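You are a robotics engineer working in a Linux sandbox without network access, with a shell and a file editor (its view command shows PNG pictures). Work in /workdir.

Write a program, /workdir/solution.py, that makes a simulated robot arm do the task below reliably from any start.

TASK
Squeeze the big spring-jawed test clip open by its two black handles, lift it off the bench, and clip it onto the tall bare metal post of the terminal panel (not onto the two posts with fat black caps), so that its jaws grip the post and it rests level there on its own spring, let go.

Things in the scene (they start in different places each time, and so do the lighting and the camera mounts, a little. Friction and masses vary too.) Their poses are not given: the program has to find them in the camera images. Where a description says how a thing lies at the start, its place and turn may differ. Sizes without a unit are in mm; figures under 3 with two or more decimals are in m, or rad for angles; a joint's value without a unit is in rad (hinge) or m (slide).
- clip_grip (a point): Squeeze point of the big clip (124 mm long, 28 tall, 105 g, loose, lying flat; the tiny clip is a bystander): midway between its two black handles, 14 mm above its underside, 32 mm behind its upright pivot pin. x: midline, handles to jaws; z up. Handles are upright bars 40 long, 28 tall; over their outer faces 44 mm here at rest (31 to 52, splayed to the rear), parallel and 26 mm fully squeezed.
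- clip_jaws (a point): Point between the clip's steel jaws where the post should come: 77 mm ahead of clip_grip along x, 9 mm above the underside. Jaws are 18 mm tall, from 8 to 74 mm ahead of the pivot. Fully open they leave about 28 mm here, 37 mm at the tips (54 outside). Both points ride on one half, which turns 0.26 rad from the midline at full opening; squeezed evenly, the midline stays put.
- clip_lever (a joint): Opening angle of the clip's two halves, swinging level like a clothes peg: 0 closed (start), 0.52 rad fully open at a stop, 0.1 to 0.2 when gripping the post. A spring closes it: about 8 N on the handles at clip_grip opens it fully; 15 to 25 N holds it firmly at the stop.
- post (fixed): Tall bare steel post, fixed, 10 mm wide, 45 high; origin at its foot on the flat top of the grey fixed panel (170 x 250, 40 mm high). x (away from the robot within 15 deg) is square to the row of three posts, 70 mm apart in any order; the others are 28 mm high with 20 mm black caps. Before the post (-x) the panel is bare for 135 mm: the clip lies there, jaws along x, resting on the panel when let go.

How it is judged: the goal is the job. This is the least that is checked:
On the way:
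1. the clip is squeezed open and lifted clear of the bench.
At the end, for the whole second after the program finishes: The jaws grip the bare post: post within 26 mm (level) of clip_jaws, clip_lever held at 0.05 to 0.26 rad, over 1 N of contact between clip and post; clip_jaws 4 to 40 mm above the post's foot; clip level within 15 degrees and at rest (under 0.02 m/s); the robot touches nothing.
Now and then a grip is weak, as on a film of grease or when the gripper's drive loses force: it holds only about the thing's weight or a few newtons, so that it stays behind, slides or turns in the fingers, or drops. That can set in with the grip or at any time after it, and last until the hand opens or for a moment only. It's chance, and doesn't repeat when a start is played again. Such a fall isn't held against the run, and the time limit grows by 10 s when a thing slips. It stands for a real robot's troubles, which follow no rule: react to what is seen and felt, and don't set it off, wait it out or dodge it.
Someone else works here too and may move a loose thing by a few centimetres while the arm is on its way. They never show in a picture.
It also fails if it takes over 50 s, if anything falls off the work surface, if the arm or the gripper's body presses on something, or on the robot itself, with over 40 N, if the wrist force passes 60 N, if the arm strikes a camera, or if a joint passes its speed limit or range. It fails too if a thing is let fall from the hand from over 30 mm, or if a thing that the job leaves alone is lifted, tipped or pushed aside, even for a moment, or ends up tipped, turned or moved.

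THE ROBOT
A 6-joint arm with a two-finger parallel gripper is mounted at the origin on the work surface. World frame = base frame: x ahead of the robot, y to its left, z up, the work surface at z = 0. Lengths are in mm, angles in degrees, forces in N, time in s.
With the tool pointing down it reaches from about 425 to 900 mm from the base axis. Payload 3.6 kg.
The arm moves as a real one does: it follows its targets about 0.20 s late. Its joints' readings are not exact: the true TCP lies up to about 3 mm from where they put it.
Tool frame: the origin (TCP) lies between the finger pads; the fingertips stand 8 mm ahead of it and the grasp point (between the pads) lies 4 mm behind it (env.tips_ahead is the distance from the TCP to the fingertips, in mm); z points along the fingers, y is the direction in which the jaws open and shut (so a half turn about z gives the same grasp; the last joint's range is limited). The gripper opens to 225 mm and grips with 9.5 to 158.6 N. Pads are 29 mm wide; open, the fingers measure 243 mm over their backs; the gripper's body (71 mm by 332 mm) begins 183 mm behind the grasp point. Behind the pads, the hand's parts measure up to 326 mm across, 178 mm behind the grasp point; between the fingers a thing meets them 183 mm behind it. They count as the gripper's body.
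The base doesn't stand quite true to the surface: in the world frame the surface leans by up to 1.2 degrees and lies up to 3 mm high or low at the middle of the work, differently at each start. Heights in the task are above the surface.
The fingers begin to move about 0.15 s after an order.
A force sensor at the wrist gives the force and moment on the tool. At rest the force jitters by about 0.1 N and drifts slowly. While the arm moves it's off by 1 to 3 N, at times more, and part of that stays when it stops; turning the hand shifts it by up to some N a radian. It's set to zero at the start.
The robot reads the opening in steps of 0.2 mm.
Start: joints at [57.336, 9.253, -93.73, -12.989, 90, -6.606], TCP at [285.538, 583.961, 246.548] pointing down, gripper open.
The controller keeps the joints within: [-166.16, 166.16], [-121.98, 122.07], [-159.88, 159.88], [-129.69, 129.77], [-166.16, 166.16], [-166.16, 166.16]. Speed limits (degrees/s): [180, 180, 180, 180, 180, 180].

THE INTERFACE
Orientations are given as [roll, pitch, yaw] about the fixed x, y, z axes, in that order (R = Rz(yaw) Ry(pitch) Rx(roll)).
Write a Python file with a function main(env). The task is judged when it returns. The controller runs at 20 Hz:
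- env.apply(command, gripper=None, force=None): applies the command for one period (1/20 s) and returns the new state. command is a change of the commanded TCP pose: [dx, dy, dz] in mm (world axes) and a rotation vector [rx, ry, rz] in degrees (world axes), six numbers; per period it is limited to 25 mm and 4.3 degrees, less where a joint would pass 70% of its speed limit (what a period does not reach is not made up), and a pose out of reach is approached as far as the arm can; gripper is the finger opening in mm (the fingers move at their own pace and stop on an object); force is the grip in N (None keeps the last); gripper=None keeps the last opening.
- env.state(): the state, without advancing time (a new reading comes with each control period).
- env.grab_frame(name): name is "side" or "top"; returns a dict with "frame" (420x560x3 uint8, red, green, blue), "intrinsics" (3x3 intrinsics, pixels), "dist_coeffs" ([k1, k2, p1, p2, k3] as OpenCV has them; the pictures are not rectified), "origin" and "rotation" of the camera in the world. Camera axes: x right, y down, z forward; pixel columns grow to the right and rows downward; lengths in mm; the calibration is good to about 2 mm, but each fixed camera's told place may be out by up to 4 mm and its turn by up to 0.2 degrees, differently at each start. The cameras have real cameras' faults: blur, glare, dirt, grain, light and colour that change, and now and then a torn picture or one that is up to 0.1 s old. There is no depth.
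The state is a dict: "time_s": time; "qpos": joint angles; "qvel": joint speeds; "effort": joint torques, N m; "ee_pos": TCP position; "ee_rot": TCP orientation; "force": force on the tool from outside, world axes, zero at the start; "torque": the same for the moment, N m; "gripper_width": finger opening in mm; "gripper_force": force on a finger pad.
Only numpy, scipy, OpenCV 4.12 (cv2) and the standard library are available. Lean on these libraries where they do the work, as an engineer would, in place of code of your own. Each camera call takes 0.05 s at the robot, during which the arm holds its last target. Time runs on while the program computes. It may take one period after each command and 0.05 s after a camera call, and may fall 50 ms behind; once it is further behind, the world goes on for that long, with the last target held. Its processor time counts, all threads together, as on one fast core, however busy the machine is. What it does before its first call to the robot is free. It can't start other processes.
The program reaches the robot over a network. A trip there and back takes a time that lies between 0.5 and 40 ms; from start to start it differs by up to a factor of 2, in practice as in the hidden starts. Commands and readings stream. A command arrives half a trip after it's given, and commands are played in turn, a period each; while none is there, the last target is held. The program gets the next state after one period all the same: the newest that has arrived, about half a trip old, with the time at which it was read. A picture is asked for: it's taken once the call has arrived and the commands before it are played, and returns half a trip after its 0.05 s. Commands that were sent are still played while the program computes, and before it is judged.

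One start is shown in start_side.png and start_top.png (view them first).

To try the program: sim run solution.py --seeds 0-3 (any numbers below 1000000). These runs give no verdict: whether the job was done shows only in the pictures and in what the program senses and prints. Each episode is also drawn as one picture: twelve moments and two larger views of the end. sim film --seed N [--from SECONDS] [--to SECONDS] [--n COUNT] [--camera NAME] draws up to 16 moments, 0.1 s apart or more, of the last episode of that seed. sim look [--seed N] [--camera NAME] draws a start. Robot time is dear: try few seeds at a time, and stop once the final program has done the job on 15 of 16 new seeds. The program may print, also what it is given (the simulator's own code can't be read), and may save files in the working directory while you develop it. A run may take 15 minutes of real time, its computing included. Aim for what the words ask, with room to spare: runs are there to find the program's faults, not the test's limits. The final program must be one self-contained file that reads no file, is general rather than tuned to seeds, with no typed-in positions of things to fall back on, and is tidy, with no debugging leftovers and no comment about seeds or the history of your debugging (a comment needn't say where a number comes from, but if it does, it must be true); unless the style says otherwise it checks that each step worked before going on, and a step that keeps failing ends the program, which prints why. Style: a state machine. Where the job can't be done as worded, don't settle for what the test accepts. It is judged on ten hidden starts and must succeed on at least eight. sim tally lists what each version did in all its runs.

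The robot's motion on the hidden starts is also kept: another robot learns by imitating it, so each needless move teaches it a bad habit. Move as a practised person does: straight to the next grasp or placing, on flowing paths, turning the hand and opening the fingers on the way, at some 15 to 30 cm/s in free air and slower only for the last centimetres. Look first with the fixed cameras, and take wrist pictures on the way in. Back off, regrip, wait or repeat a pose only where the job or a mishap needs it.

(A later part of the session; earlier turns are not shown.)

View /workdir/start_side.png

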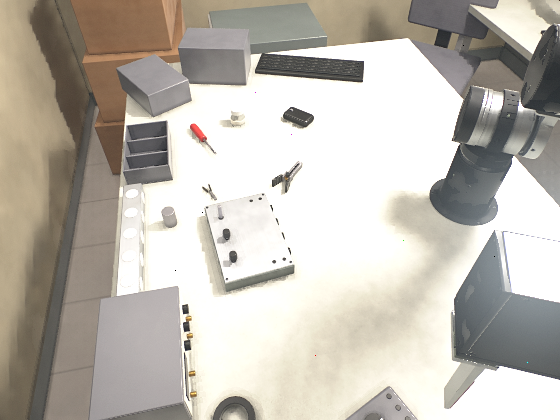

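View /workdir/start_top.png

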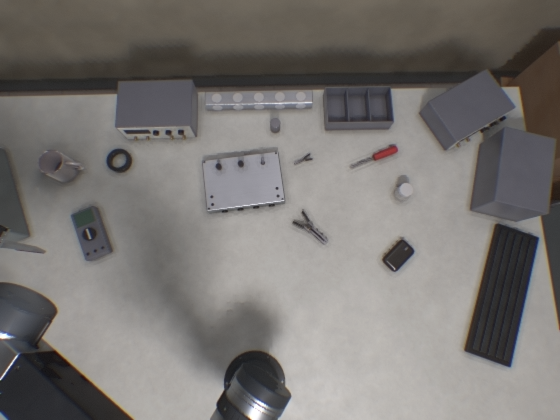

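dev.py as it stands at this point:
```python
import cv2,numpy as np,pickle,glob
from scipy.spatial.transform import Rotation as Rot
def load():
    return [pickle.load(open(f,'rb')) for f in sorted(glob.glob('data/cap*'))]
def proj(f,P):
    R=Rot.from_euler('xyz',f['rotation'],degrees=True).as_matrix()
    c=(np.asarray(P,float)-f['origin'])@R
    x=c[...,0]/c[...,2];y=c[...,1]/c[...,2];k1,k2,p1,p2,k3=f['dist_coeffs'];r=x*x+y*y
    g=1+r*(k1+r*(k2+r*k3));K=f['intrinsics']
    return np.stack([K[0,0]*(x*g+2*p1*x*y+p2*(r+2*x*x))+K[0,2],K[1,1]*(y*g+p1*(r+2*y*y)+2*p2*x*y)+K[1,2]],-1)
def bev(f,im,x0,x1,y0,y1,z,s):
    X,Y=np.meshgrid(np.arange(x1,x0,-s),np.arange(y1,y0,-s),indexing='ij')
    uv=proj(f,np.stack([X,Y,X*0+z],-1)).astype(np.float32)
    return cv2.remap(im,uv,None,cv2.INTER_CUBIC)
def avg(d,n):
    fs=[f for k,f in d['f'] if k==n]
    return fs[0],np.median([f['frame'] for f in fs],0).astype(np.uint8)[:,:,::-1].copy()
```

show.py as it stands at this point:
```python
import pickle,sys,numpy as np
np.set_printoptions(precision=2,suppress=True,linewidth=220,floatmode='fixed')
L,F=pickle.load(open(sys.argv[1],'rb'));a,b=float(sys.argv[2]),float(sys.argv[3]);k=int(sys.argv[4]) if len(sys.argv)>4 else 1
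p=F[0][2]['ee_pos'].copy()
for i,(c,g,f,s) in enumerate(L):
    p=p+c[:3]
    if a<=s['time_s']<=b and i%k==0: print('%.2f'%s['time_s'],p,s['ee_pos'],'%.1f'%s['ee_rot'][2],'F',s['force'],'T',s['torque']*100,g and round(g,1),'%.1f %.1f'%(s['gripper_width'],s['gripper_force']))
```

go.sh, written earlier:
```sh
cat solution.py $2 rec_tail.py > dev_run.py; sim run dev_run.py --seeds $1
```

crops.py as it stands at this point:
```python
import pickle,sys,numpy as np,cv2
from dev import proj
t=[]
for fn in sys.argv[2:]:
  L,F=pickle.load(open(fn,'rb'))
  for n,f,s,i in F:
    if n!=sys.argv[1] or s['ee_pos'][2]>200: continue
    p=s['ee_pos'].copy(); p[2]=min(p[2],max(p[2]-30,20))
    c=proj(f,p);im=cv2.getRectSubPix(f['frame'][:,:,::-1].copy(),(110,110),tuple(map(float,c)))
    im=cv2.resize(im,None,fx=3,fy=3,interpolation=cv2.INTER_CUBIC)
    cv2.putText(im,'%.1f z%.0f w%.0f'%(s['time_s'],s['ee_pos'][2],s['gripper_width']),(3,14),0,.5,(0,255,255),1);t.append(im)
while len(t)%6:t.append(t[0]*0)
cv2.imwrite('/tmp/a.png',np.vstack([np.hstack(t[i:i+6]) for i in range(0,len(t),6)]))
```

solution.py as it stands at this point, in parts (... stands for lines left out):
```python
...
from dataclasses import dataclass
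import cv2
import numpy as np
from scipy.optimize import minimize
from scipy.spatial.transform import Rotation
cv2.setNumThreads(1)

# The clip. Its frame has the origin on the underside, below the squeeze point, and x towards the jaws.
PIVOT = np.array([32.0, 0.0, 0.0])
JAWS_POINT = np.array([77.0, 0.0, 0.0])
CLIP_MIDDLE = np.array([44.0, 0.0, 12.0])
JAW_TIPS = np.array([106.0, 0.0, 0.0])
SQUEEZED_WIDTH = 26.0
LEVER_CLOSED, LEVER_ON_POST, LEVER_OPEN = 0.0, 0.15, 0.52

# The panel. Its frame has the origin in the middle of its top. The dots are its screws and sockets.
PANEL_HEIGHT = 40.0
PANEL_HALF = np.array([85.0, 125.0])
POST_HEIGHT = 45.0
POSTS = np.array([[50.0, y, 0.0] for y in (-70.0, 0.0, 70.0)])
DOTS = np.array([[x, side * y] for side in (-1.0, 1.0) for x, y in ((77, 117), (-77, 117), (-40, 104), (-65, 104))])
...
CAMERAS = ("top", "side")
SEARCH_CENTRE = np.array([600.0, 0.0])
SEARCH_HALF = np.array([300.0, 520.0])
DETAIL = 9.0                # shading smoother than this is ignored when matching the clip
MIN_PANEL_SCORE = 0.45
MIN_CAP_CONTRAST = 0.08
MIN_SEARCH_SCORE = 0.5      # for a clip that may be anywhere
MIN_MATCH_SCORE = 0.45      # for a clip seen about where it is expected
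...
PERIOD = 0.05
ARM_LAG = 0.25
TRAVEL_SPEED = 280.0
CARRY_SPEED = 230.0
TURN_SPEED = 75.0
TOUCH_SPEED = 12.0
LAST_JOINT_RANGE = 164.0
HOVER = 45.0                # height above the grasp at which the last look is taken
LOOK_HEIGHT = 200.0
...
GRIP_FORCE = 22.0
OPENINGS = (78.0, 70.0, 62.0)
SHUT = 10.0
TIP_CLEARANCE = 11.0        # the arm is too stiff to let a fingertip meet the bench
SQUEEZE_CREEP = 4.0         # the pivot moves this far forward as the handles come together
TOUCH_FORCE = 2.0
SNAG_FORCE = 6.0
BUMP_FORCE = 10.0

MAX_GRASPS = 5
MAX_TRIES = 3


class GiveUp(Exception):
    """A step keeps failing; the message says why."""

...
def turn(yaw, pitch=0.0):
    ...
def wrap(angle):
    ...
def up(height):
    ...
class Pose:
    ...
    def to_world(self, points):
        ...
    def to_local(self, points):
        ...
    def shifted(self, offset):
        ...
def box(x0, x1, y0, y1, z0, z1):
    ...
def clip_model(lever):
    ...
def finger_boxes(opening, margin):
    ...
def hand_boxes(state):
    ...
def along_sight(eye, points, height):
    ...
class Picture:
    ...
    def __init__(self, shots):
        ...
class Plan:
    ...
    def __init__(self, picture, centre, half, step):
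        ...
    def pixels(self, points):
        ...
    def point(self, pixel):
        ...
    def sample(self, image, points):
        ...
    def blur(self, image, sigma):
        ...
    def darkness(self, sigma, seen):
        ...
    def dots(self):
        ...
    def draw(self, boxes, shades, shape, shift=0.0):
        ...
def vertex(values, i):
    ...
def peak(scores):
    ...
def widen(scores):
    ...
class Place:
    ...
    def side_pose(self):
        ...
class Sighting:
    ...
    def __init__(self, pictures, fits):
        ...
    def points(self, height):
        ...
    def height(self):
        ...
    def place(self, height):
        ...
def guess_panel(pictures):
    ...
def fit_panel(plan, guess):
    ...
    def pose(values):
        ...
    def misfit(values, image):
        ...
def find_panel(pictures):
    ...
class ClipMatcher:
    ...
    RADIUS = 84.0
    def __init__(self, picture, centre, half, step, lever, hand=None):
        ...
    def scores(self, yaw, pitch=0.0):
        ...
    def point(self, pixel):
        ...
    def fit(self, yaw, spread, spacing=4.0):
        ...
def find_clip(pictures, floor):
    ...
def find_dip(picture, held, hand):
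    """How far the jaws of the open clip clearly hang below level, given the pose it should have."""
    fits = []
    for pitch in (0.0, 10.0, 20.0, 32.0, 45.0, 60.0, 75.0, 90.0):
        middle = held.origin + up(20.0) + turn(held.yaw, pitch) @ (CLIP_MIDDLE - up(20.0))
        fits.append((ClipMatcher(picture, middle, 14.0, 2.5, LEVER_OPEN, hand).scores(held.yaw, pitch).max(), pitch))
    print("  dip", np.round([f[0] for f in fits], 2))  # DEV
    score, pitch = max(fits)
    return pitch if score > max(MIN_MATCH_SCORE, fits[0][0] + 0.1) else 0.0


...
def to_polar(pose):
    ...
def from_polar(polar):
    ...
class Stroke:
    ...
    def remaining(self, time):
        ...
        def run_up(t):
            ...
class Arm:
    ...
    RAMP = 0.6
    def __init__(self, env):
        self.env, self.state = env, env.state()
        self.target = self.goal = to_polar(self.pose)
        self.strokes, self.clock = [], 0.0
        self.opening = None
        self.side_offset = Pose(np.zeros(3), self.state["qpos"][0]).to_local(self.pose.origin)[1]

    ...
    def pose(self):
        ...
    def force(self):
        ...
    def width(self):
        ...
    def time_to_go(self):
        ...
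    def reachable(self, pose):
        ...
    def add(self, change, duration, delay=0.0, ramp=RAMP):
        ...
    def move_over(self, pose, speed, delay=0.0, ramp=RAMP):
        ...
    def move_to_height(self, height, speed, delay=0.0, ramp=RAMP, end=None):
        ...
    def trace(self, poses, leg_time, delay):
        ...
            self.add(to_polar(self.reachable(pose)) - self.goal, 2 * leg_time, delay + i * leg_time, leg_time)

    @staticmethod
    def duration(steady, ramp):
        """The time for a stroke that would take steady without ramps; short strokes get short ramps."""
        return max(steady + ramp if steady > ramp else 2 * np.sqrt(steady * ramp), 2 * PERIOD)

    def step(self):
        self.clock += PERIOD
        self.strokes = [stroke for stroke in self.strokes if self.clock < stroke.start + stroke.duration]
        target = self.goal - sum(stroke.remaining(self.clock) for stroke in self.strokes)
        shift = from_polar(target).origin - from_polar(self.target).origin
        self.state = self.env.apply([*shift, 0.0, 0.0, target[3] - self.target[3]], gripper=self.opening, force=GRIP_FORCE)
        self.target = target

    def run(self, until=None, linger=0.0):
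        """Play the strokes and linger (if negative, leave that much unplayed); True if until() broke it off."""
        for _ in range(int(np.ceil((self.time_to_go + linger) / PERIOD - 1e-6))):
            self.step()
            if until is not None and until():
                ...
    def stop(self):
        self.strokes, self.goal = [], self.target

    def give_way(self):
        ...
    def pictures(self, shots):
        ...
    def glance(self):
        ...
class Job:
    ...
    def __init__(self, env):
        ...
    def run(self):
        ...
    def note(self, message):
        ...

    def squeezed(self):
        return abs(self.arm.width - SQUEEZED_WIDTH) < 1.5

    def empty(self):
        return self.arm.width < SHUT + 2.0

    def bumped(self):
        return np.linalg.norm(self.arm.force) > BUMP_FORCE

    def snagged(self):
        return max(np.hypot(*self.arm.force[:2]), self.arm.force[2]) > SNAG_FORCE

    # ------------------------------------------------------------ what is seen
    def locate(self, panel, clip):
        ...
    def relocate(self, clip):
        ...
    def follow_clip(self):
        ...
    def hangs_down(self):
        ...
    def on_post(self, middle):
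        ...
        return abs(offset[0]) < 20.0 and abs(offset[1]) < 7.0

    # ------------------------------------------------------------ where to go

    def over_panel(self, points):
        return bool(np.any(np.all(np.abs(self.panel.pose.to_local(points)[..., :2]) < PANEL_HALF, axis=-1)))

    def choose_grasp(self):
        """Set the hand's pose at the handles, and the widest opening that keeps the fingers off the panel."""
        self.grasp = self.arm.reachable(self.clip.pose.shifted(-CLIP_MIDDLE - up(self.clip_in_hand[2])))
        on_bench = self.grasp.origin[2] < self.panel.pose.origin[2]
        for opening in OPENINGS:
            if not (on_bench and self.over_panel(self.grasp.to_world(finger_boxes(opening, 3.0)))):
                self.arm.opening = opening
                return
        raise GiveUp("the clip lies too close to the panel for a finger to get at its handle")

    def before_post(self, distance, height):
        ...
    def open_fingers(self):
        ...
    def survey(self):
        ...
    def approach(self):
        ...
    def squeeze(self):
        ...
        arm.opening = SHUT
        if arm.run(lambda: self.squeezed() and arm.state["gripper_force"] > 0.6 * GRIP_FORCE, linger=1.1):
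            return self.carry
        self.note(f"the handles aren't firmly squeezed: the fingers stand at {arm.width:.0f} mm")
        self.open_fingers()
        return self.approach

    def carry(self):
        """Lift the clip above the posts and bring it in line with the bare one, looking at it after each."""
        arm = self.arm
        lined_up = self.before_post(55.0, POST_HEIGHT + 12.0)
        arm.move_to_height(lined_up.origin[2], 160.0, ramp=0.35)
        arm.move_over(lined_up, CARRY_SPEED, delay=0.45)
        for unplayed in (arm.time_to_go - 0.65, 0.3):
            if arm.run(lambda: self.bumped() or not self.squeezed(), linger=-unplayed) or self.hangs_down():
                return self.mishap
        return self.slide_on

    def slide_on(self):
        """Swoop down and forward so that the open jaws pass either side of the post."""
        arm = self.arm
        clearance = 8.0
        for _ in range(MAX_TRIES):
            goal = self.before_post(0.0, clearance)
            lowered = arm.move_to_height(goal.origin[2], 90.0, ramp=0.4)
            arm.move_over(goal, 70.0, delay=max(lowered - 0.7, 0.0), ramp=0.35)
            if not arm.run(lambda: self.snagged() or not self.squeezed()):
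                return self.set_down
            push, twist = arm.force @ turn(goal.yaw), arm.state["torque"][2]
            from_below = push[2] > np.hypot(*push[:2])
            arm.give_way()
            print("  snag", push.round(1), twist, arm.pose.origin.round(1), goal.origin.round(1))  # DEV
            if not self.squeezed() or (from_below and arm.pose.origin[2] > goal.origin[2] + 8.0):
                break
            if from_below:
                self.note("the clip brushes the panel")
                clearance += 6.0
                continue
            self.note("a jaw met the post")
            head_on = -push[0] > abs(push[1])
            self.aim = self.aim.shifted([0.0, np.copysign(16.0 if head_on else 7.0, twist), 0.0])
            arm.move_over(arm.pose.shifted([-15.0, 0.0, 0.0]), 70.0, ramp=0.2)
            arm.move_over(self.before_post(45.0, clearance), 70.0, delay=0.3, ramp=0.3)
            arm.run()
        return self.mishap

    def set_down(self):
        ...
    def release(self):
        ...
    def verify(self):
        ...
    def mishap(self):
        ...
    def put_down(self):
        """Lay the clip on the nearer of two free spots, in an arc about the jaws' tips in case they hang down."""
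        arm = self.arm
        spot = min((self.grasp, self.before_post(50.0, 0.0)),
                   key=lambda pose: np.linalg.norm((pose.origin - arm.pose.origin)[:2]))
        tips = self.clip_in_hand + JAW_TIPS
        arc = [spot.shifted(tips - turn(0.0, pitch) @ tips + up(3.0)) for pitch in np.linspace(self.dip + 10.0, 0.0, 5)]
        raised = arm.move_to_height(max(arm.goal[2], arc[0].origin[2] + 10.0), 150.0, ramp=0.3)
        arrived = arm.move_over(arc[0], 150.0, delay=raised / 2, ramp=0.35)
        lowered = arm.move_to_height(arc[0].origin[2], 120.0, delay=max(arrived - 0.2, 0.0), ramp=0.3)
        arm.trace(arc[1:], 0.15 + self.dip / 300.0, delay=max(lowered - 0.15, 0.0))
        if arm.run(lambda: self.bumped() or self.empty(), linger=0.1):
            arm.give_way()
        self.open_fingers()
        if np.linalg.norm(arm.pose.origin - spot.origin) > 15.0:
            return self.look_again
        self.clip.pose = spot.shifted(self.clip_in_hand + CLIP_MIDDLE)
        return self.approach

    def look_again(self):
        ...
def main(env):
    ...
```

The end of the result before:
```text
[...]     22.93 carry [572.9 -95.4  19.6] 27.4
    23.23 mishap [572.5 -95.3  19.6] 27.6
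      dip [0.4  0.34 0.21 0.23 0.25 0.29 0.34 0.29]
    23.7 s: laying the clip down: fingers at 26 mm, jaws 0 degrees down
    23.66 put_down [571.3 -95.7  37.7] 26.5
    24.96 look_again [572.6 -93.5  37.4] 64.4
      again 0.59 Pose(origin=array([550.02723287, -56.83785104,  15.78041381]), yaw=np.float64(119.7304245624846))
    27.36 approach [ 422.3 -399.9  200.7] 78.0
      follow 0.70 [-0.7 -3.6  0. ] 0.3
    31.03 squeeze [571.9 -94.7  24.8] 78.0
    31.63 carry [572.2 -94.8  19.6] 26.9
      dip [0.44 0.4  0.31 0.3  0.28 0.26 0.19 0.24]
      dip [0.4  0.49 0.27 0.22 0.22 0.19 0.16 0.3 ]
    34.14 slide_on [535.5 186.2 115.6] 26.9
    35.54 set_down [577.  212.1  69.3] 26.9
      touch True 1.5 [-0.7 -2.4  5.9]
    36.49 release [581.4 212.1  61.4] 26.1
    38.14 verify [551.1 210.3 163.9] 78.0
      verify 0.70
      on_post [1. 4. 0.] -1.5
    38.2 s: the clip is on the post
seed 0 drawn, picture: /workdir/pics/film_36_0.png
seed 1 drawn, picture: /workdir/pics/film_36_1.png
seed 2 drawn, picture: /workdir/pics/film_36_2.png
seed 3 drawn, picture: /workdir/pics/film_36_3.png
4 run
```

```bash
cd /workdir; cat > crop2.py <<'E'
import pickle,sys,numpy as np,cv2
from dev import proj
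def crop(fn,cam,t,p,h=32,k=6):
    L,F=pickle.load(open(fn,'rb'))
    n,f,s,i=min([x for x in F if x[0]==cam],key=lambda x:abs(x[2]['time_s']-t))
    im=cv2.getRectSubPix(f['frame'][:,:,::-1].copy(),(2*h,2*h),tuple(map(float,proj(f,np.array(p,float)))))
    im=np.clip(im/np.median(im)*190,0,255).astype(np.uint8)
    im=cv2.resize(im,None,fx=k,fy=k,interpolation=cv2.INTER_CUBIC);cv2.putText(im,'%s %.1f'%(cam,s['time_s']),(3,14),0,.5,(0,0,255),1);return im
E
python3 - <<'E'
from crop2 import *
a,b,c,d=['logs/%s.pkl'%x for x in (20872568570,20872557202,20872620642,20872556118)]
r=[[crop(a,'top',11.6,(367,-135,12)),crop(a,'side',11.6,(367,-135,12)),crop(a,'side',25,(680,16,50)),crop(b,'top',11.2,(454,-5,12)),crop(b,'side',11.2,(454,-5,12))],
[crop(c,'top',12,(590,-80,12),64,3),crop(c,'side',12,(590,-80,12),64,3),crop(d,'top',12.4,(554,-52,12)),crop(d,'side',12.4,(554,-52,12)),crop(d,'side',39,(630,214,50))]]
cv2.imwrite('/tmp/a.png',np.vstack([np.hstack(x) for x in r]))
E
sim film --seed 2 --from 8.5 --to 9.6 --n 12 --camera side
```

View /tmp/a.png

```text
picture: /workdir/pics/part_0_2.png
```

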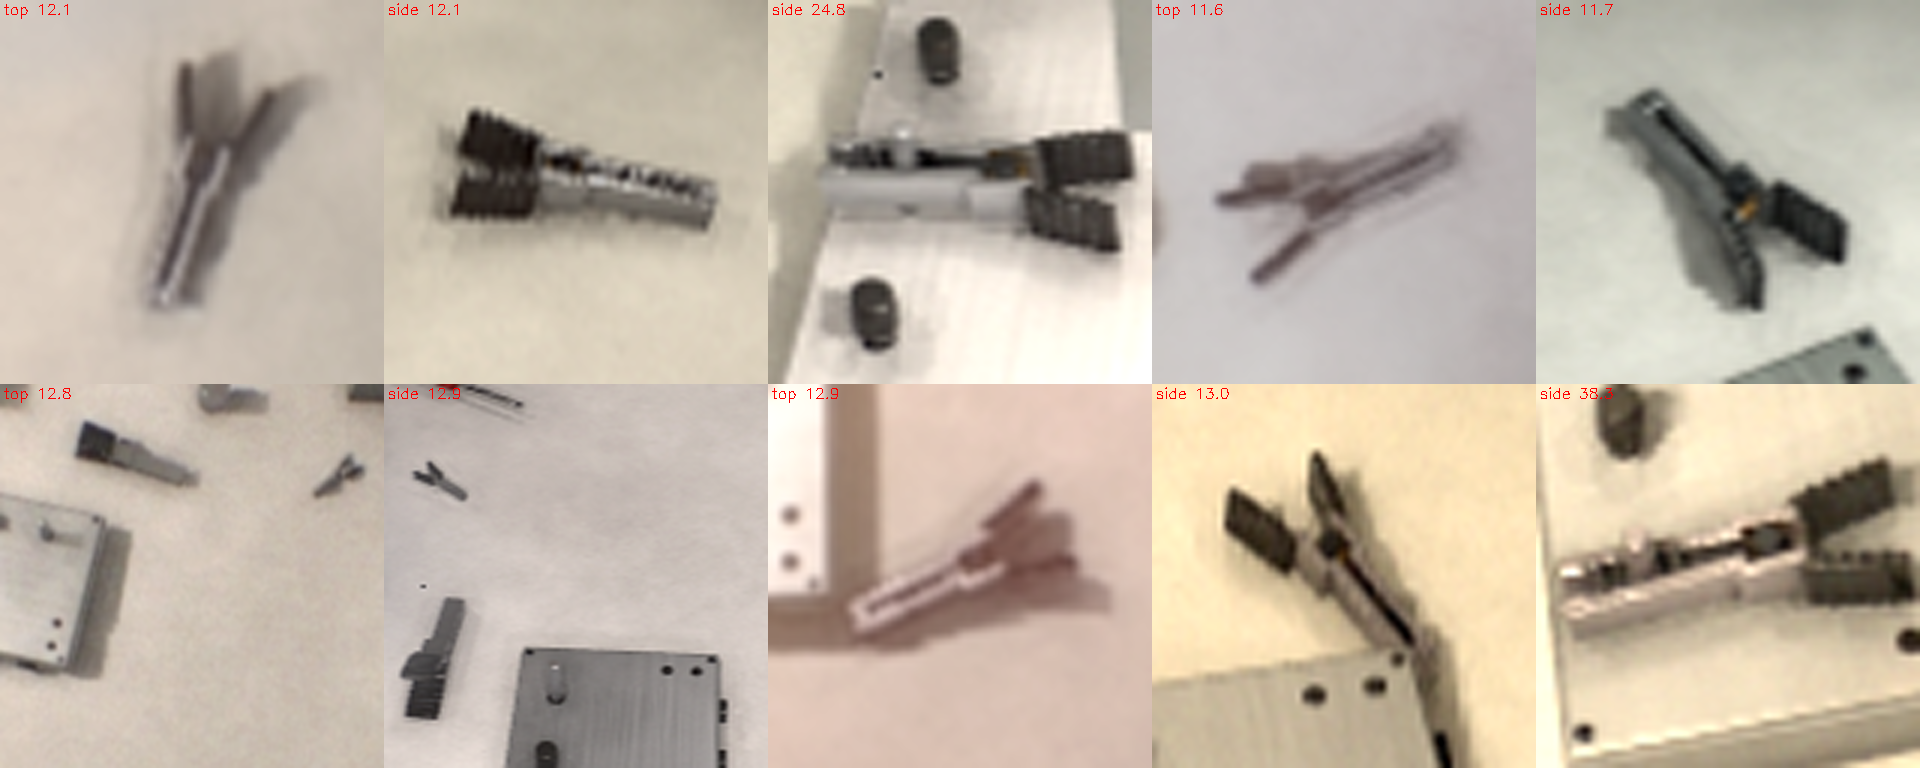

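```bash
cd /workdir; python3 show.py logs/20872556118.pkl 18.4 19.5 | cut -c1-5,32-200; python3 - <<'E'
from dev import *
D=load()
# side-view crops of the jar with a height ruler drawn at its top-camera position
t=[]
for k,(u,v) in ((0,(400,204)),(7,(2059-1659,629-415)),(12,(408,1439-1244)),(3,(2064-1659,184))):
    f,im=avg(D[k],'top');g,im2=avg(D[k],'side')
    from scipy.optimize import fsolve
    xy=fsolve(lambda p:proj(f,np.array([p[0],p[1],55.]))-np.array([u,v])*1.0127,[500,-400]);print(xy)
    c=proj(g,np.array([*xy,30.]));cr=cv2.resize(cv2.getRectSubPix(im2,(50,50),tuple(c)),None,fx=9,fy=9,interpolation=cv2.INTER_CUBIC)
    for z in range(0,81,20):
        p=((proj(g,np.array([*xy,z]))-c+25)*9).astype(int);cv2.circle(cr,tuple(map(int,p)),3,(0,0,255),-1);cv2.putText(cr,str(z),(int(p[0])+8,int(p[1])),0,.5,(0,0,255))
    t.append(cr)
cv2.imwrite('/tmp/a.png',np.hstack(t))
E
```

View /tmp/a.png

```text
18.4374.37 -91.42  19.77] 116.1 F [-0.10 -0.41  0.01] T [-4.44 -3.53 -0.44] 10.0 66.6 0.0
18.4874.40 -91.43  19.70] 116.1 F [-0.01 -0.36 -0.12] T [-4.38 -3.15 -0.75] 10.0 60.2 0.0
18.5274.40 -91.42  19.66] 116.1 F [0.63 0.00 0.16] T [ -1.41 -21.16  -0.87] 10.0 53.4 0.1
18.5774.44 -91.44  19.67] 116.1 F [ 0.09 -0.45  0.25] T [-11.00  -6.47  -0.31] 10.0 46.7 3.4
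18.6274.46 -91.46  19.66] 116.1 F [ 0.38 -0.64  0.15] T [-25.48 -17.89   0.88] 10.0 40.1 4.5
18.6874.48 -91.86  19.75] 116.1 F [-0.74 -4.85  1.48] T [-145.83   16.13   16.24] 10.0 33.3 6.6
18.7374.36 -92.47  19.79] 116.1 F [ -1.51 -11.13   4.84] T [-349.37   81.14   46.61] 10.0 26.9 25.4
18.7774.25 -92.80  19.78] 116.1 F [ 0.92 -7.92  2.41] T [-267.44  -19.17   10.46] 10.0 26.9 21.3
18.8274.25 -92.81  19.78] 116.1 F [ 0.89 -7.96  2.23] T [-269.85  -21.41   10.14] 10.0 26.9 21.3
18.8874.24 -92.81  19.78] 116.1 F [ 0.80 -8.01  2.14] T [-271.84  -21.62   10.32] 10.0 26.9 21.3
18.9374.24 -92.81  19.77] 116.1 F [ 0.69 -7.89  2.10] T [-272.36  -20.85   10.50] 10.0 26.9 21.3
18.9874.24 -92.81  19.78] 116.1 F [ 0.58 -8.01  2.01] T [-272.66  -21.55    9.98] 10.0 26.9 21.3
19.0274.05 -92.80  19.91] 116.1 F [  4.67 -10.66  -0.06] T [-364.33 -121.24    0.34] 10.0 26.9 21.2
19.0772.23 -92.71  20.62] 116.1 F [  3.93 -11.97  -1.78] T [-420.98 -118.23    3.64] 10.0 26.7 21.3
19.1270.19 -92.46  22.55] 116.1 F [ -1.67 -11.05   0.16] T [-386.69   23.82   37.69] 10.0 26.3 21.6
19.1869.84 -92.31  24.28] 116.1 F [-1.22 -8.35  3.34] T [-288.06   25.95   32.73] 10.0 25.9 21.8
19.2369.86 -92.29  24.17] 116.1 F [ 0.66 -7.22  3.93] T [-269.62   12.96   40.04] 10.0 25.9 21.8
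19.2770.80 -92.50  23.41] 116.2 F [-1.65 -3.84 -1.34] T [-140.64   25.63   18.84] 10.0 25.8 21.8
19.3272.25 -92.85  22.73] 116.2 F [ 0.11 -1.17 -1.23] T [-33.21  -6.06   3.27] 10.0 25.8 21.8
19.3873.45 -92.82  22.25] 116.2 F [-0.06 -1.29 -1.03] T [-38.44  -5.05   4.11] 10.0 25.8 21.8
19.4374.25 -92.74  21.94] 116.2 F [-0.05 -1.48 -0.82] T [-47.09  -4.73   6.17] 10.0 25.8 21.8
19.4874.41 -92.66  21.55] 116.2 F [ 0.01 -2.40 -0.59] T [-78.56  -0.66   7.16] 10.0 25.9 21.8
[ 519.31208783 -486.01470006]
[ 521.54132227 -451.01857115]
[ 541.24260586 -506.02101754]
[ 556.88766857 -493.3541946 ]
```

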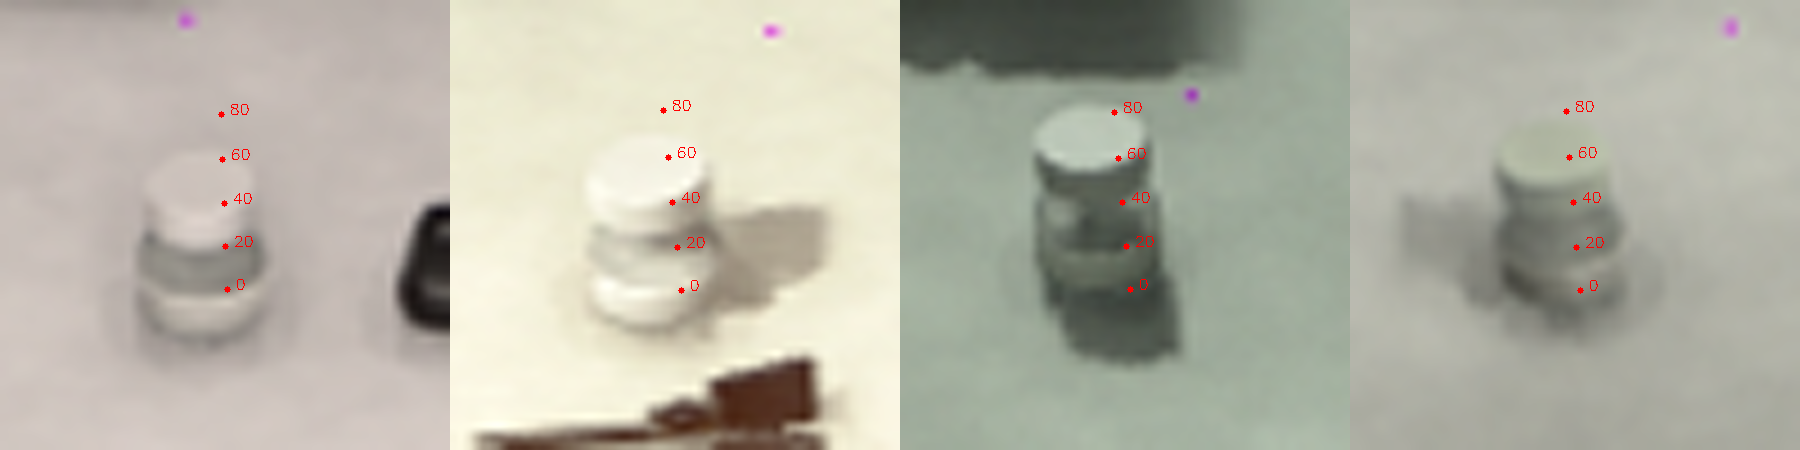

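```bash
cd /workdir; cat > ed.py <<'E'
s=open('solution.py').read()
def rep(a,b,new):
    global s
    i=s.index(a);j=s.index(b,i);s=s[:i]+new+s[j:]
def sub(a,b):
    global s
    assert s.count(a)==1,(a,s.count(a));s=s.replace(a,b)
def save(): open('solution.py','w').write(s)
E
python3 - <<'E'
from ed import *
rep("    def carry(self):","    def slide_on",'''    def carry(self):
        """Bring the clip in line with the bare post: low, and higher only where the way crosses the posts."""
        arm = self.arm
        lined_up, above_posts = self.before_post(62.0, 24.0), self.before_post(62.0, POST_HEIGHT + 12.0)
        arrival = arm.move_over(lined_up, CARRY_SPEED, delay=0.35)
        crossing = next((t for t in np.arange(0.0, arrival, PERIOD) if self.near_posts(arm.planned(t))), None)
        if crossing is not None and crossing < 1.1:
            arm.stop()
            lifted = arm.move_to_height(above_posts.origin[2], 160.0, ramp=0.35)
            arm.move_over(lined_up, CARRY_SPEED, delay=lifted - 0.3)
        else:
            arm.move_to_height(lined_up.origin[2], 160.0, ramp=0.3)
            if crossing is not None:
                arm.move_to_height(above_posts.origin[2], 100.0, end=crossing)
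        for unplayed in (arm.time_to_go - 0.55, 0.3):
            if arm.run(lambda: self.bumped(JAM_FORCE) or not self.squeezed(), linger=-unplayed) or self.hangs_down():
                return self.mishap
        return self.slide_on

''')
sub('''    def bumped(self):
        return np.linalg.norm(self.arm.force) > BUMP_FORCE''','''    def bumped(self, limit=BUMP_FORCE):
        return np.linalg.norm(self.arm.force) > limit''')
sub("BUMP_FORCE = 10.0\n","BUMP_FORCE = 10.0\nJAM_FORCE = 18.0\n")
sub("SQUEEZED_WIDTH) < 1.5","SQUEEZED_WIDTH) < 1.8")
sub('''    def choose_grasp(self):''','''    def near_posts(self, hand):
        """Whether the clip, held with the hand at this pose, lies over a post or close beside one."""
        posts = hand.shifted(self.clip_in_hand + CLIP_MIDDLE).to_local(self.panel.pose.to_world(POSTS))[:, :2]
        return np.linalg.norm(np.maximum(np.abs(posts) - OPEN_CLIP_HALF, 0.0), axis=1).min() < 24.0

    def choose_grasp(self):''')
sub("SQUEEZED_WIDTH = 26.0\n","OPEN_CLIP_HALF = np.array([62.0, 27.0])\nSQUEEZED_WIDTH = 26.0\n")
sub('''    def step(self):
        self.clock += PERIOD
        self.strokes = [stroke for stroke in self.strokes if self.clock < stroke.start + stroke.duration]
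        target = self.goal - sum(stroke.remaining(self.clock) for stroke in self.strokes)
        shift = from_polar(target).origin - from_polar(self.target).origin
        self.state = self.env.apply([*shift, 0.0, 0.0, target[3] - self.target[3]], gripper=self.opening, force=GRIP_FORCE)
        self.target = target
''','''    def planned(self, ahead):
        """The target's pose this long from now."""
        return from_polar(self.goal - sum(stroke.remaining(self.clock + ahead) for stroke in self.strokes))

    def step(self):
        target = self.planned(PERIOD)
        command = [*(target.origin - self.target.origin), 0.0, 0.0, target.yaw - self.target.yaw]
        self.state = self.env.apply(command, gripper=self.opening, force=GRIP_FORCE)
        self.target, self.clock = target, self.clock + PERIOD
        self.strokes = [stroke for stroke in self.strokes if self.clock < stroke.start + stroke.duration]
''')
sub("self.target = self.goal = to_polar(self.pose)","self.target, self.goal = self.pose, to_polar(self.pose)")
sub("self.strokes, self.goal = [], self.target","self.strokes, self.goal = [], to_polar(self.target)")
sub('''        fits.append((ClipMatcher(picture, middle''','''        if fits and middle[2] + (turn(0.0, pitch) @ (JAW_TIPS - CLIP_MIDDLE))[2] < -20.0:
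            break
        fits.append((ClipMatcher(picture, middle''')
sub("for pitch in (0.0, 10.0, 20.0, 32.0, 45.0, 60.0, 75.0, 90.0):","for pitch in np.arange(0.0, 91.0, 10.0):")
sub("self.before_post(50.0, 0.0)","self.before_post(55.0, 0.0)")
save()
E
(echo; echo "DELAY,N,OPEN=1.0,6,60"; cat inj.py) > i1.py; sh go.sh 0-3 i1.py | grep -v drawn
```

```text
seed 0: ran (23.45 s, 0.7 s of it while the program computed)
  peaks (forces smoothed over 0.04 s; joint_speed as a share of its limit): {'wrist_N': 15.96, 'joint_speed': 0.22}
  printed:
    LOG logs/20992762003.pkl
    0.00 survey [285.4 583.7 246. ] 224.8
      post [703.4  10.8  42.6] -14.0 clip [ 454.4 -299.7   10.1] -22.0 0.77 0.78
    0.00 approach [285.4 583.7 246. ] 224.8
      follow 0.78 [ 0.2 -0.7  0. ] 0.2
    6.50 squeeze [ 413.6 -283.1   22.7] 78.0
    7.10 carry [ 413.8 -283.3   17.8] 25.8
      dip [0.48 0.48 0.3  0.18]
    8.38 mishap [ 461.4 -229.1   88.6] 32.4
      dip [0.19 0.18 0.1  0.15 0.12 0.1  0.07 0.1  0.11 0.16]
    8.8 s: laying the clip down: fingers at 39 mm, jaws 0 degrees down
    8.79 put_down [ 485.  -194.5   87.1] 38.8
    9.64 look_again [ 484.9 -194.4   86.4] 62.7
      again 0.77 Pose(origin=array([ 496.13563598, -200.19556877,   11.44809887]), yaw=np.float64(-21.160738441672684))
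    11.89 approach [ 294.  -431.5  199.5] 78.0
      follow 0.84 [-0.1 -0.1  0. ] 0.1
    15.38 squeeze [ 455.3 -184.1   24. ] 78.0
    15.98 carry [ 455.5 -184.2   19. ] 25.8
      dip [0.49 0.47 0.38 0.22]
      dip [0.22 0.24 0.15 0.18 0.17 0.14 0.13 0.23 0.35 0.34]
    17.98 slide_on [557.5  13.1  88.8] 25.8
    19.23 set_down [621.6  31.8  70.5] 25.8
      touch True -0.1 [-0.7 -0.5  7.8]
    20.27 release [626.1  30.6  61.6] 25.8
    21.93 verify [596.2  37.3 163.7] 78.0
      verify 0.81
      on_post [ 0.5 -0.8  0. ] -1.0
    22.0 s: the clip is on the post
seed 1: ran (23.13 s, 0.69 s of it while the program computed)
  peaks (forces smoothed over 0.04 s; joint_speed as a share of its limit): {'wrist_N': 21.03, 'joint_speed': 0.31}
  printed:
    LOG logs/20992786073.pkl
    0.00 survey [285.4 583.7 246. ] 224.8
      post [537.9 185.3  40.5] 12.8 clip [ 432.5 -199.2   13.1] -95.7 0.79 0.80
    0.00 approach [285.4 583.7 246. ] 224.8
      follow 0.80 [0.3 0.2 0. ] 0.2
    6.03 squeeze [ 436.9 -155.4   27.2] 78.0
    6.67 carry [ 437.2 -155.5   20.9] 26.3
      dip [0.48 0.43 0.35 0.45]
    7.97 mishap [451.4 -84.6  85.9] 30.2
      dip [0.16 0.13 0.14 0.14 0.14 0.12 0.12]
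    8.4 s: laying the clip down: fingers at 39 mm, jaws 0 degrees down
    8.42 put_down [450.6 -33.8  85. ] 38.8
    9.32 look_again [447.9 -32.5  83.6] 66.1
      again 0.77 Pose(origin=array([475.17084964, -46.01816374,  10.86273659]), yaw=np.float64(-69.67314921919694))
    11.42 approach [ 355.9 -274.4  199.6] 78.0
      follow 0.68 [0.5 2.2 0. ] 0.6
    14.96 squeeze [460.4  -4.6  27.1] 78.0
    15.61 carry [460.4  -4.6  20.7] 25.8
      dip [0.63 0.58 0.39 0.38]
      dip [0.55 0.51 0.25 0.33 0.36 0.32 0.31 0.31]
    17.60 slide_on [411.2 139.1  85.6] 25.8
    18.85 set_down [454.4 166.5  68.1] 25.8
      touch True 0.9 [-2.1 -1.7  9.1]
    19.85 release [460.5 167.8  60.4] 25.6
    21.55 verify [427.8 161.6 160.4] 78.0
      verify 0.75
      on_post [-1.2 -0.7  0. ] -1.9
    21.6 s: the clip is on the post
seed 2: ran (25.24 s, 0.69 s of it while the program computed)
  peaks (forces smoothed over 0.04 s; joint_speed as a share of its limit): {'wrist_N': 18.58, 'joint_speed': 0.33}; upsets: ['clip was moved 19 mm at 4.7 s']
  printed:
    LOG logs/20992759122.pkl
    0.00 survey [285.4 583.7 246. ] 224.8
      post [624.5  75.4  42.8] -11.9 clip [ 589.4 -276.4    8.3] -155.7 0.79 0.80
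    0.00 approach [285.4 583.7 246. ] 224.8
      follow 0.83 [17.4 -8.4  0. ] 0.0
    5.4 s: the clip has moved by 19 mm
      follow 0.84 [-0.4 -0.2  0. ] -0.0
    6.79 squeeze [ 647.  -267.3   21.9] 78.0
    7.44 carry [ 647.3 -266.5   16.1] 25.6
      dip [0.65 0.44 0.37 0.2 ]
    8.72 mishap [ 639.5 -192.6   87.1] 30.2
      dip [0.16 0.17 0.15 0.1  0.11 0.15 0.24 0.26]
    9.2 s: laying the clip down: fingers at 38 mm, jaws 0 degrees down
    9.17 put_down [ 629.2 -146.5   86.8] 37.7
    10.07 look_again [ 628.4 -145.9   86.4] 67.2
      again 0.85 Pose(origin=array([ 624.43353967, -172.54459507,    8.06296895]), yaw=np.float64(-115.75380116339323))
    12.62 approach [ 436.2 -474.6  199.8] 78.0
      follow 0.84 [0.6 1.7 0. ] 1.3
    16.50 squeeze [ 643.6 -132.6   23.7] 78.0
    17.15 carry [ 643.9 -132.7   18.2] 26.7
      dip [0.43 0.38 0.4  0.48]
      dip [0.34 0.26 0.23 0.08 0.08 0.13 0.23 0.19 0.27 0.25]
    19.37 slide_on [509.4  87.3 122.1] 26.7
    20.87 set_down [542.7  93.6  71.5] 26.7
      touch True -1.2 [-0.2 -0.9  8.1]
    22.02 release [546.4  92.3  60.5] 26.3
    23.67 verify [515.8  97.1 161.6] 78.0
      verify 0.70
      on_post [-4.2 -2.1  0. ] -1.5
    23.8 s: the clip is on the post
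seed 3: ran (25.4 s, 0.7 s of it while the program computed)
  peaks (forces smoothed over 0.04 s; joint_speed as a share of its limit): {'wrist_N': 15.03, 'joint_speed': 0.19}; upsets: ['clip was moved 25 mm at 4.5 s']
  printed:
    LOG logs/20992727367.pkl
    0.00 survey [285.4 583.7 246. ] 224.8
      post [660.7 214.5  40.8] 2.2 clip [ 592.7 -366.7   10.9] -84.7 0.72 0.76
    0.00 approach [285.4 583.7 246. ] 224.8
      follow 0.78 [-13.5  22.3   0. ] -0.7
    5.6 s: the clip has moved by 27 mm
      follow 0.79 [-0.1 -0.1  0. ] 0.2
    6.99 squeeze [ 575.7 -300.3   24.1] 78.0
    7.64 carry [ 576.  -300.5   18.7] 25.8
      dip [0.47 0.39 0.26 0.31]
    8.87 mishap [ 595.5 -236.7   86.2] 31.3
      dip [0.14 0.18 0.23 0.11 0.11 0.11 0.22]
    9.3 s: laying the clip down: fingers at 38 mm, jaws 0 degrees down
    9.30 put_down [ 601.8 -190.8   84.6] 37.7
    10.20 look_again [ 601.7 -190.7   84.8] 68.3
      again 0.72 Pose(origin=array([ 604.80813606, -212.63598534,   11.1555692 ]), yaw=np.float64(-70.7810570398027))
    12.70 approach [ 390.  -495.3  199.8] 78.0
      follow 0.77 [-0.1  0.5  0. ] 0.0
    16.53 squeeze [ 590.3 -170.7   24.4] 78.0
    17.18 carry [ 590.7 -170.9   19.4] 25.8
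      dip [0.41 0.34 0.28 0.34]
      dip [0.47 0.47 0.23 0.23 0.29 0.16 0.09 0.07 0.18 0.51]
    19.80 slide_on [534.7 183.6 119.6] 25.8
    21.30 set_down [576.5 211.8  68.9] 25.8
      touch True 2.3 [-0.8  0.1  2.5]
    22.20 release [581.6 212.   62.1] 25.8
    23.85 verify [551.3 209.6 164.4] 78.0
      verify 0.80
      on_post [3.3 0.5 0. ] -0.4
    23.9 s: the clip is on the post
4 run
```

```bash
cd /workdir; (echo; echo "DELAY,N,OPEN=0.85,9,35"; cat inj.py) > i1.py; sh go.sh 4-7 i1.py | grep -v drawn
```

```text
seed 4: ran (25.43 s, 0.68 s of it while the program computed)
  peaks (forces smoothed over 0.04 s; joint_speed as a share of its limit): {'wrist_N': 30.16, 'joint_speed': 0.43}
  printed:
    LOG logs/21019504648.pkl
    0.00 survey [285.4 583.7 246. ] 224.8
      post [591.8  71.4  41.6] -11.9 clip [ 611.  -189.3   11.8] 116.2 0.82 0.77
    0.00 approach [285.4 583.7 246. ] 224.8
      follow 0.77 [0.1 0.1 0. ] -0.4
    5.99 squeeze [ 630.4 -228.5   24.1] 78.0
    6.59 carry [ 630.8 -228.7   19.5] 25.8
      dip [0.59 0.58 0.46 0.3 ]
    7.72 mishap [ 624.3 -186.7  111.9] 31.8
      dip [0.22 0.2  0.22 0.24 0.25 0.26 0.27 0.26 0.24 0.29]
    8.1 s: laying the clip down: fingers at 32 mm, jaws 0 degrees down
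    8.13 put_down [ 612.7 -144.8  118.7] 32.2
    9.73 look_again [ 626.1 -216.6  115.8] 64.2
      again 0.66 Pose(origin=array([ 632.50323063, -260.96417236,   11.94669397]), yaw=np.float64(103.74422035794198))
    12.28 approach [ 394.9 -530.5  199.7] 78.0
      follow 0.65 [0.2 0.4 0. ] 0.4
    15.93 squeeze [ 642.9 -303.4   24.1] 78.0
    16.52 carry [ 643.3 -303.6   19.6] 25.6
      dip [0.62 0.51 0.45 0.39]
      dip [0.51 0.51 0.34 0.26 0.18 0.15 0.18 0.21 0.3  0.34]
    19.67 slide_on [472.2  88.2 121.4] 25.6
    21.17 set_down [509.9  89.4  69.8] 25.6
      touch True -1.4 [0.  0.4 3.3]
    22.27 release [513.1  88.4  59.2] 25.6
    23.92 verify [480.4  94.1 158.5] 78.0
      verify 0.72
      on_post [ 3.2 -1.2  0. ] -0.2
    24.0 s: the clip is on the post
seed 5: ran (21.77 s, 0.27 s of it while the program computed)
  peaks (forces smoothed over 0.04 s; joint_speed as a share of its limit): {'wrist_N': 38.94, 'joint_speed': 0.3}
  printed:
    LOG logs/21019370084.pkl
    0.00 survey [285.4 583.7 246. ] 224.8
      post [585.3 262.4  43.4] -6.2 clip [ 527.2 -161.     7.9] 61.9 0.82 0.82
    0.00 approach [285.4 583.7 246. ] 224.8
      follow 0.87 [0.1 0.2 0. ] -0.3
    5.97 squeeze [ 506.4 -199.7   20.8] 78.0
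    6.62 carry [ 506.8 -199.9   15.7] 25.6
      dip [0.63 0.53 0.43 0.3 ]
    7.70 mishap [ 514.5 -164.7   82.2] 31.1
      dip [0.17 0.24 0.34 0.4  0.41 0.42 0.38]
    8.1 s: laying the clip down: fingers at 32 mm, jaws 0 degrees down
    8.12 put_down [ 525.2 -122.8   85.3] 32.2
    10.62 approach [ 505.5 -198.2   20.3] 63.5
      follow 0.85 [-2.5 -5.2  0. ] -0.3
    11.3 s: the clip has moved by 6 mm
      follow 0.86 [ 0.1 -0.2  0. ] -0.1
    12.43 squeeze [ 506.  -201.2   21.2] 78.0
    13.08 carry [ 506.1 -201.2   15.7] 25.6
      dip [0.59 0.46 0.38 0.25]
      dip [0.37 0.34 0.2  0.29 0.33 0.23 0.19 0.2  0.22 0.31]
    16.13 slide_on [463.1 252.2 120.6] 25.6
    17.63 set_down [501.8 272.6  71.8] 25.6
      touch True 1.4 [-2.2  0.1 11.1]
    18.58 release [506.3 272.   63.9] 25.6
    20.23 verify [474.9 274.7 164.4] 78.0
      verify 0.80
      on_post [2.  0.2 0. ] -0.3
    20.3 s: the clip is on the post
seed 6: ran (22.57 s, 0.26 s of it while the program computed)
  peaks (forces smoothed over 0.04 s; joint_speed as a share of its limit): {'wrist_N': 42.58, 'joint_speed': 0.36}
  printed:
    LOG logs/21019461187.pkl
    0.00 survey [285.4 583.7 246. ] 224.8
      post [547.4 102.5  40.9] -3.5 clip [ 602.7 -150.9   10.7] 177.1 0.86 0.82
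    0.00 approach [285.4 583.7 246. ] 224.8
      follow 0.79 [ 0.1 -0.3  0. ] -0.7
    5.80 squeeze [ 646.6 -152.8   23.5] 78.0
    6.45 carry [ 647.  -153.    18.5] 25.6
      dip [0.65 0.41 0.35 0.26]
    7.53 mishap [ 638.9 -132.1   95.5] 31.1
      dip [0.4  0.34 0.31 0.26 0.33 0.44 0.55 0.36 0.27 0.22]
    8.0 s: laying the clip down: fingers at 31 mm, jaws 60 degrees down
    7.96 put_down [ 622.9 -102.   108.6] 31.5
    11.26 approach [ 647.1 -153.2   25.5] 63.5
      follow 0.72 [ 8.1 -1.7  0. ] 1.2
    11.9 s: the clip has moved by 9 mm
      follow 0.80 [-0.4 -0.2  0. ] -0.8
    13.12 squeeze [ 651.1 -153.5   23.8] 78.0
    13.77 carry [ 651.2 -153.5   18.5] 25.6
      dip [0.66 0.42 0.34 0.25]
      dip [0.44 0.4  0.26 0.27 0.18 0.18 0.17 0.18 0.19 0.29]
    16.98 slide_on [425.1 104.  120.7] 25.6
    18.48 set_down [462.1 108.3  68.3] 25.6
      touch True 1.7 [ 0.  -0.4  3.5]
    19.38 release [468.  107.9  61.6] 25.6
    21.03 verify [434.4 108.8 160.9] 78.0
      verify 0.76
      on_post [ 0.6 -1.6  0. ] -0.2
    21.1 s: the clip is on the post
seed 7: ran (22.94 s, 0.27 s of it while the program computed)
  peaks (forces smoothed over 0.04 s; joint_speed as a share of its limit): {'wrist_N': 43.38, 'joint_speed': 0.2}
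  printed:
    LOG logs/21019498324.pkl
    0.00 survey [285.4 583.7 246. ] 224.8
      post [588.6  58.4  42.9] -7.8 clip [ 545.3 -357.     8.6] -6.1 0.79 0.80
    0.00 approach [285.4 583.7 246. ] 224.8
      follow 0.77 [ 0.1 -0.4  0. ] 0.3
    6.54 squeeze [ 501.4 -352.1   21.4] 78.0
    7.19 carry [ 501.8 -352.4   16.4] 25.6
      dip [0.6  0.35 0.28 0.22]
    8.28 mishap [ 513.9 -319.8   88.6] 31.1
      dip [0.15 0.23 0.11 0.52 0.59 0.42 0.17 0.22]
    8.7 s: laying the clip down: fingers at 31 mm, jaws 40 degrees down
    8.71 put_down [ 519.  -275.6   86.4] 31.5
    11.81 approach [ 500.9 -351.2   20.9] 63.5
      follow 0.71 [-5.5  0.5  0. ] 0.9
    12.4 s: the clip has moved by 6 mm
      follow 0.77 [ 0.1 -0.   0. ] 0.3
    13.61 squeeze [ 499.9 -352.6   21.6] 78.0
    14.26 carry [ 500.3 -352.9   16.3] 25.6
      dip [0.6  0.36 0.27 0.22]
      dip [0.64 0.53 0.31 0.27 0.27 0.23 0.03 0.07 0.2  0.38]
    17.31 slide_on [461.2  59.9 121.7] 25.6
    18.81 set_down [504.9  70.5  70.8] 25.6
      touch True 0.9 [-1.7 -0.6  6.4]
    19.76 release [509.4  69.7  62.8] 25.8
    21.41 verify [476.9  73.  162.7] 78.0
      verify 0.82
      on_post [0.  0.2 0. ] -0.9
    21.5 s: the clip is on the post
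4 run
```

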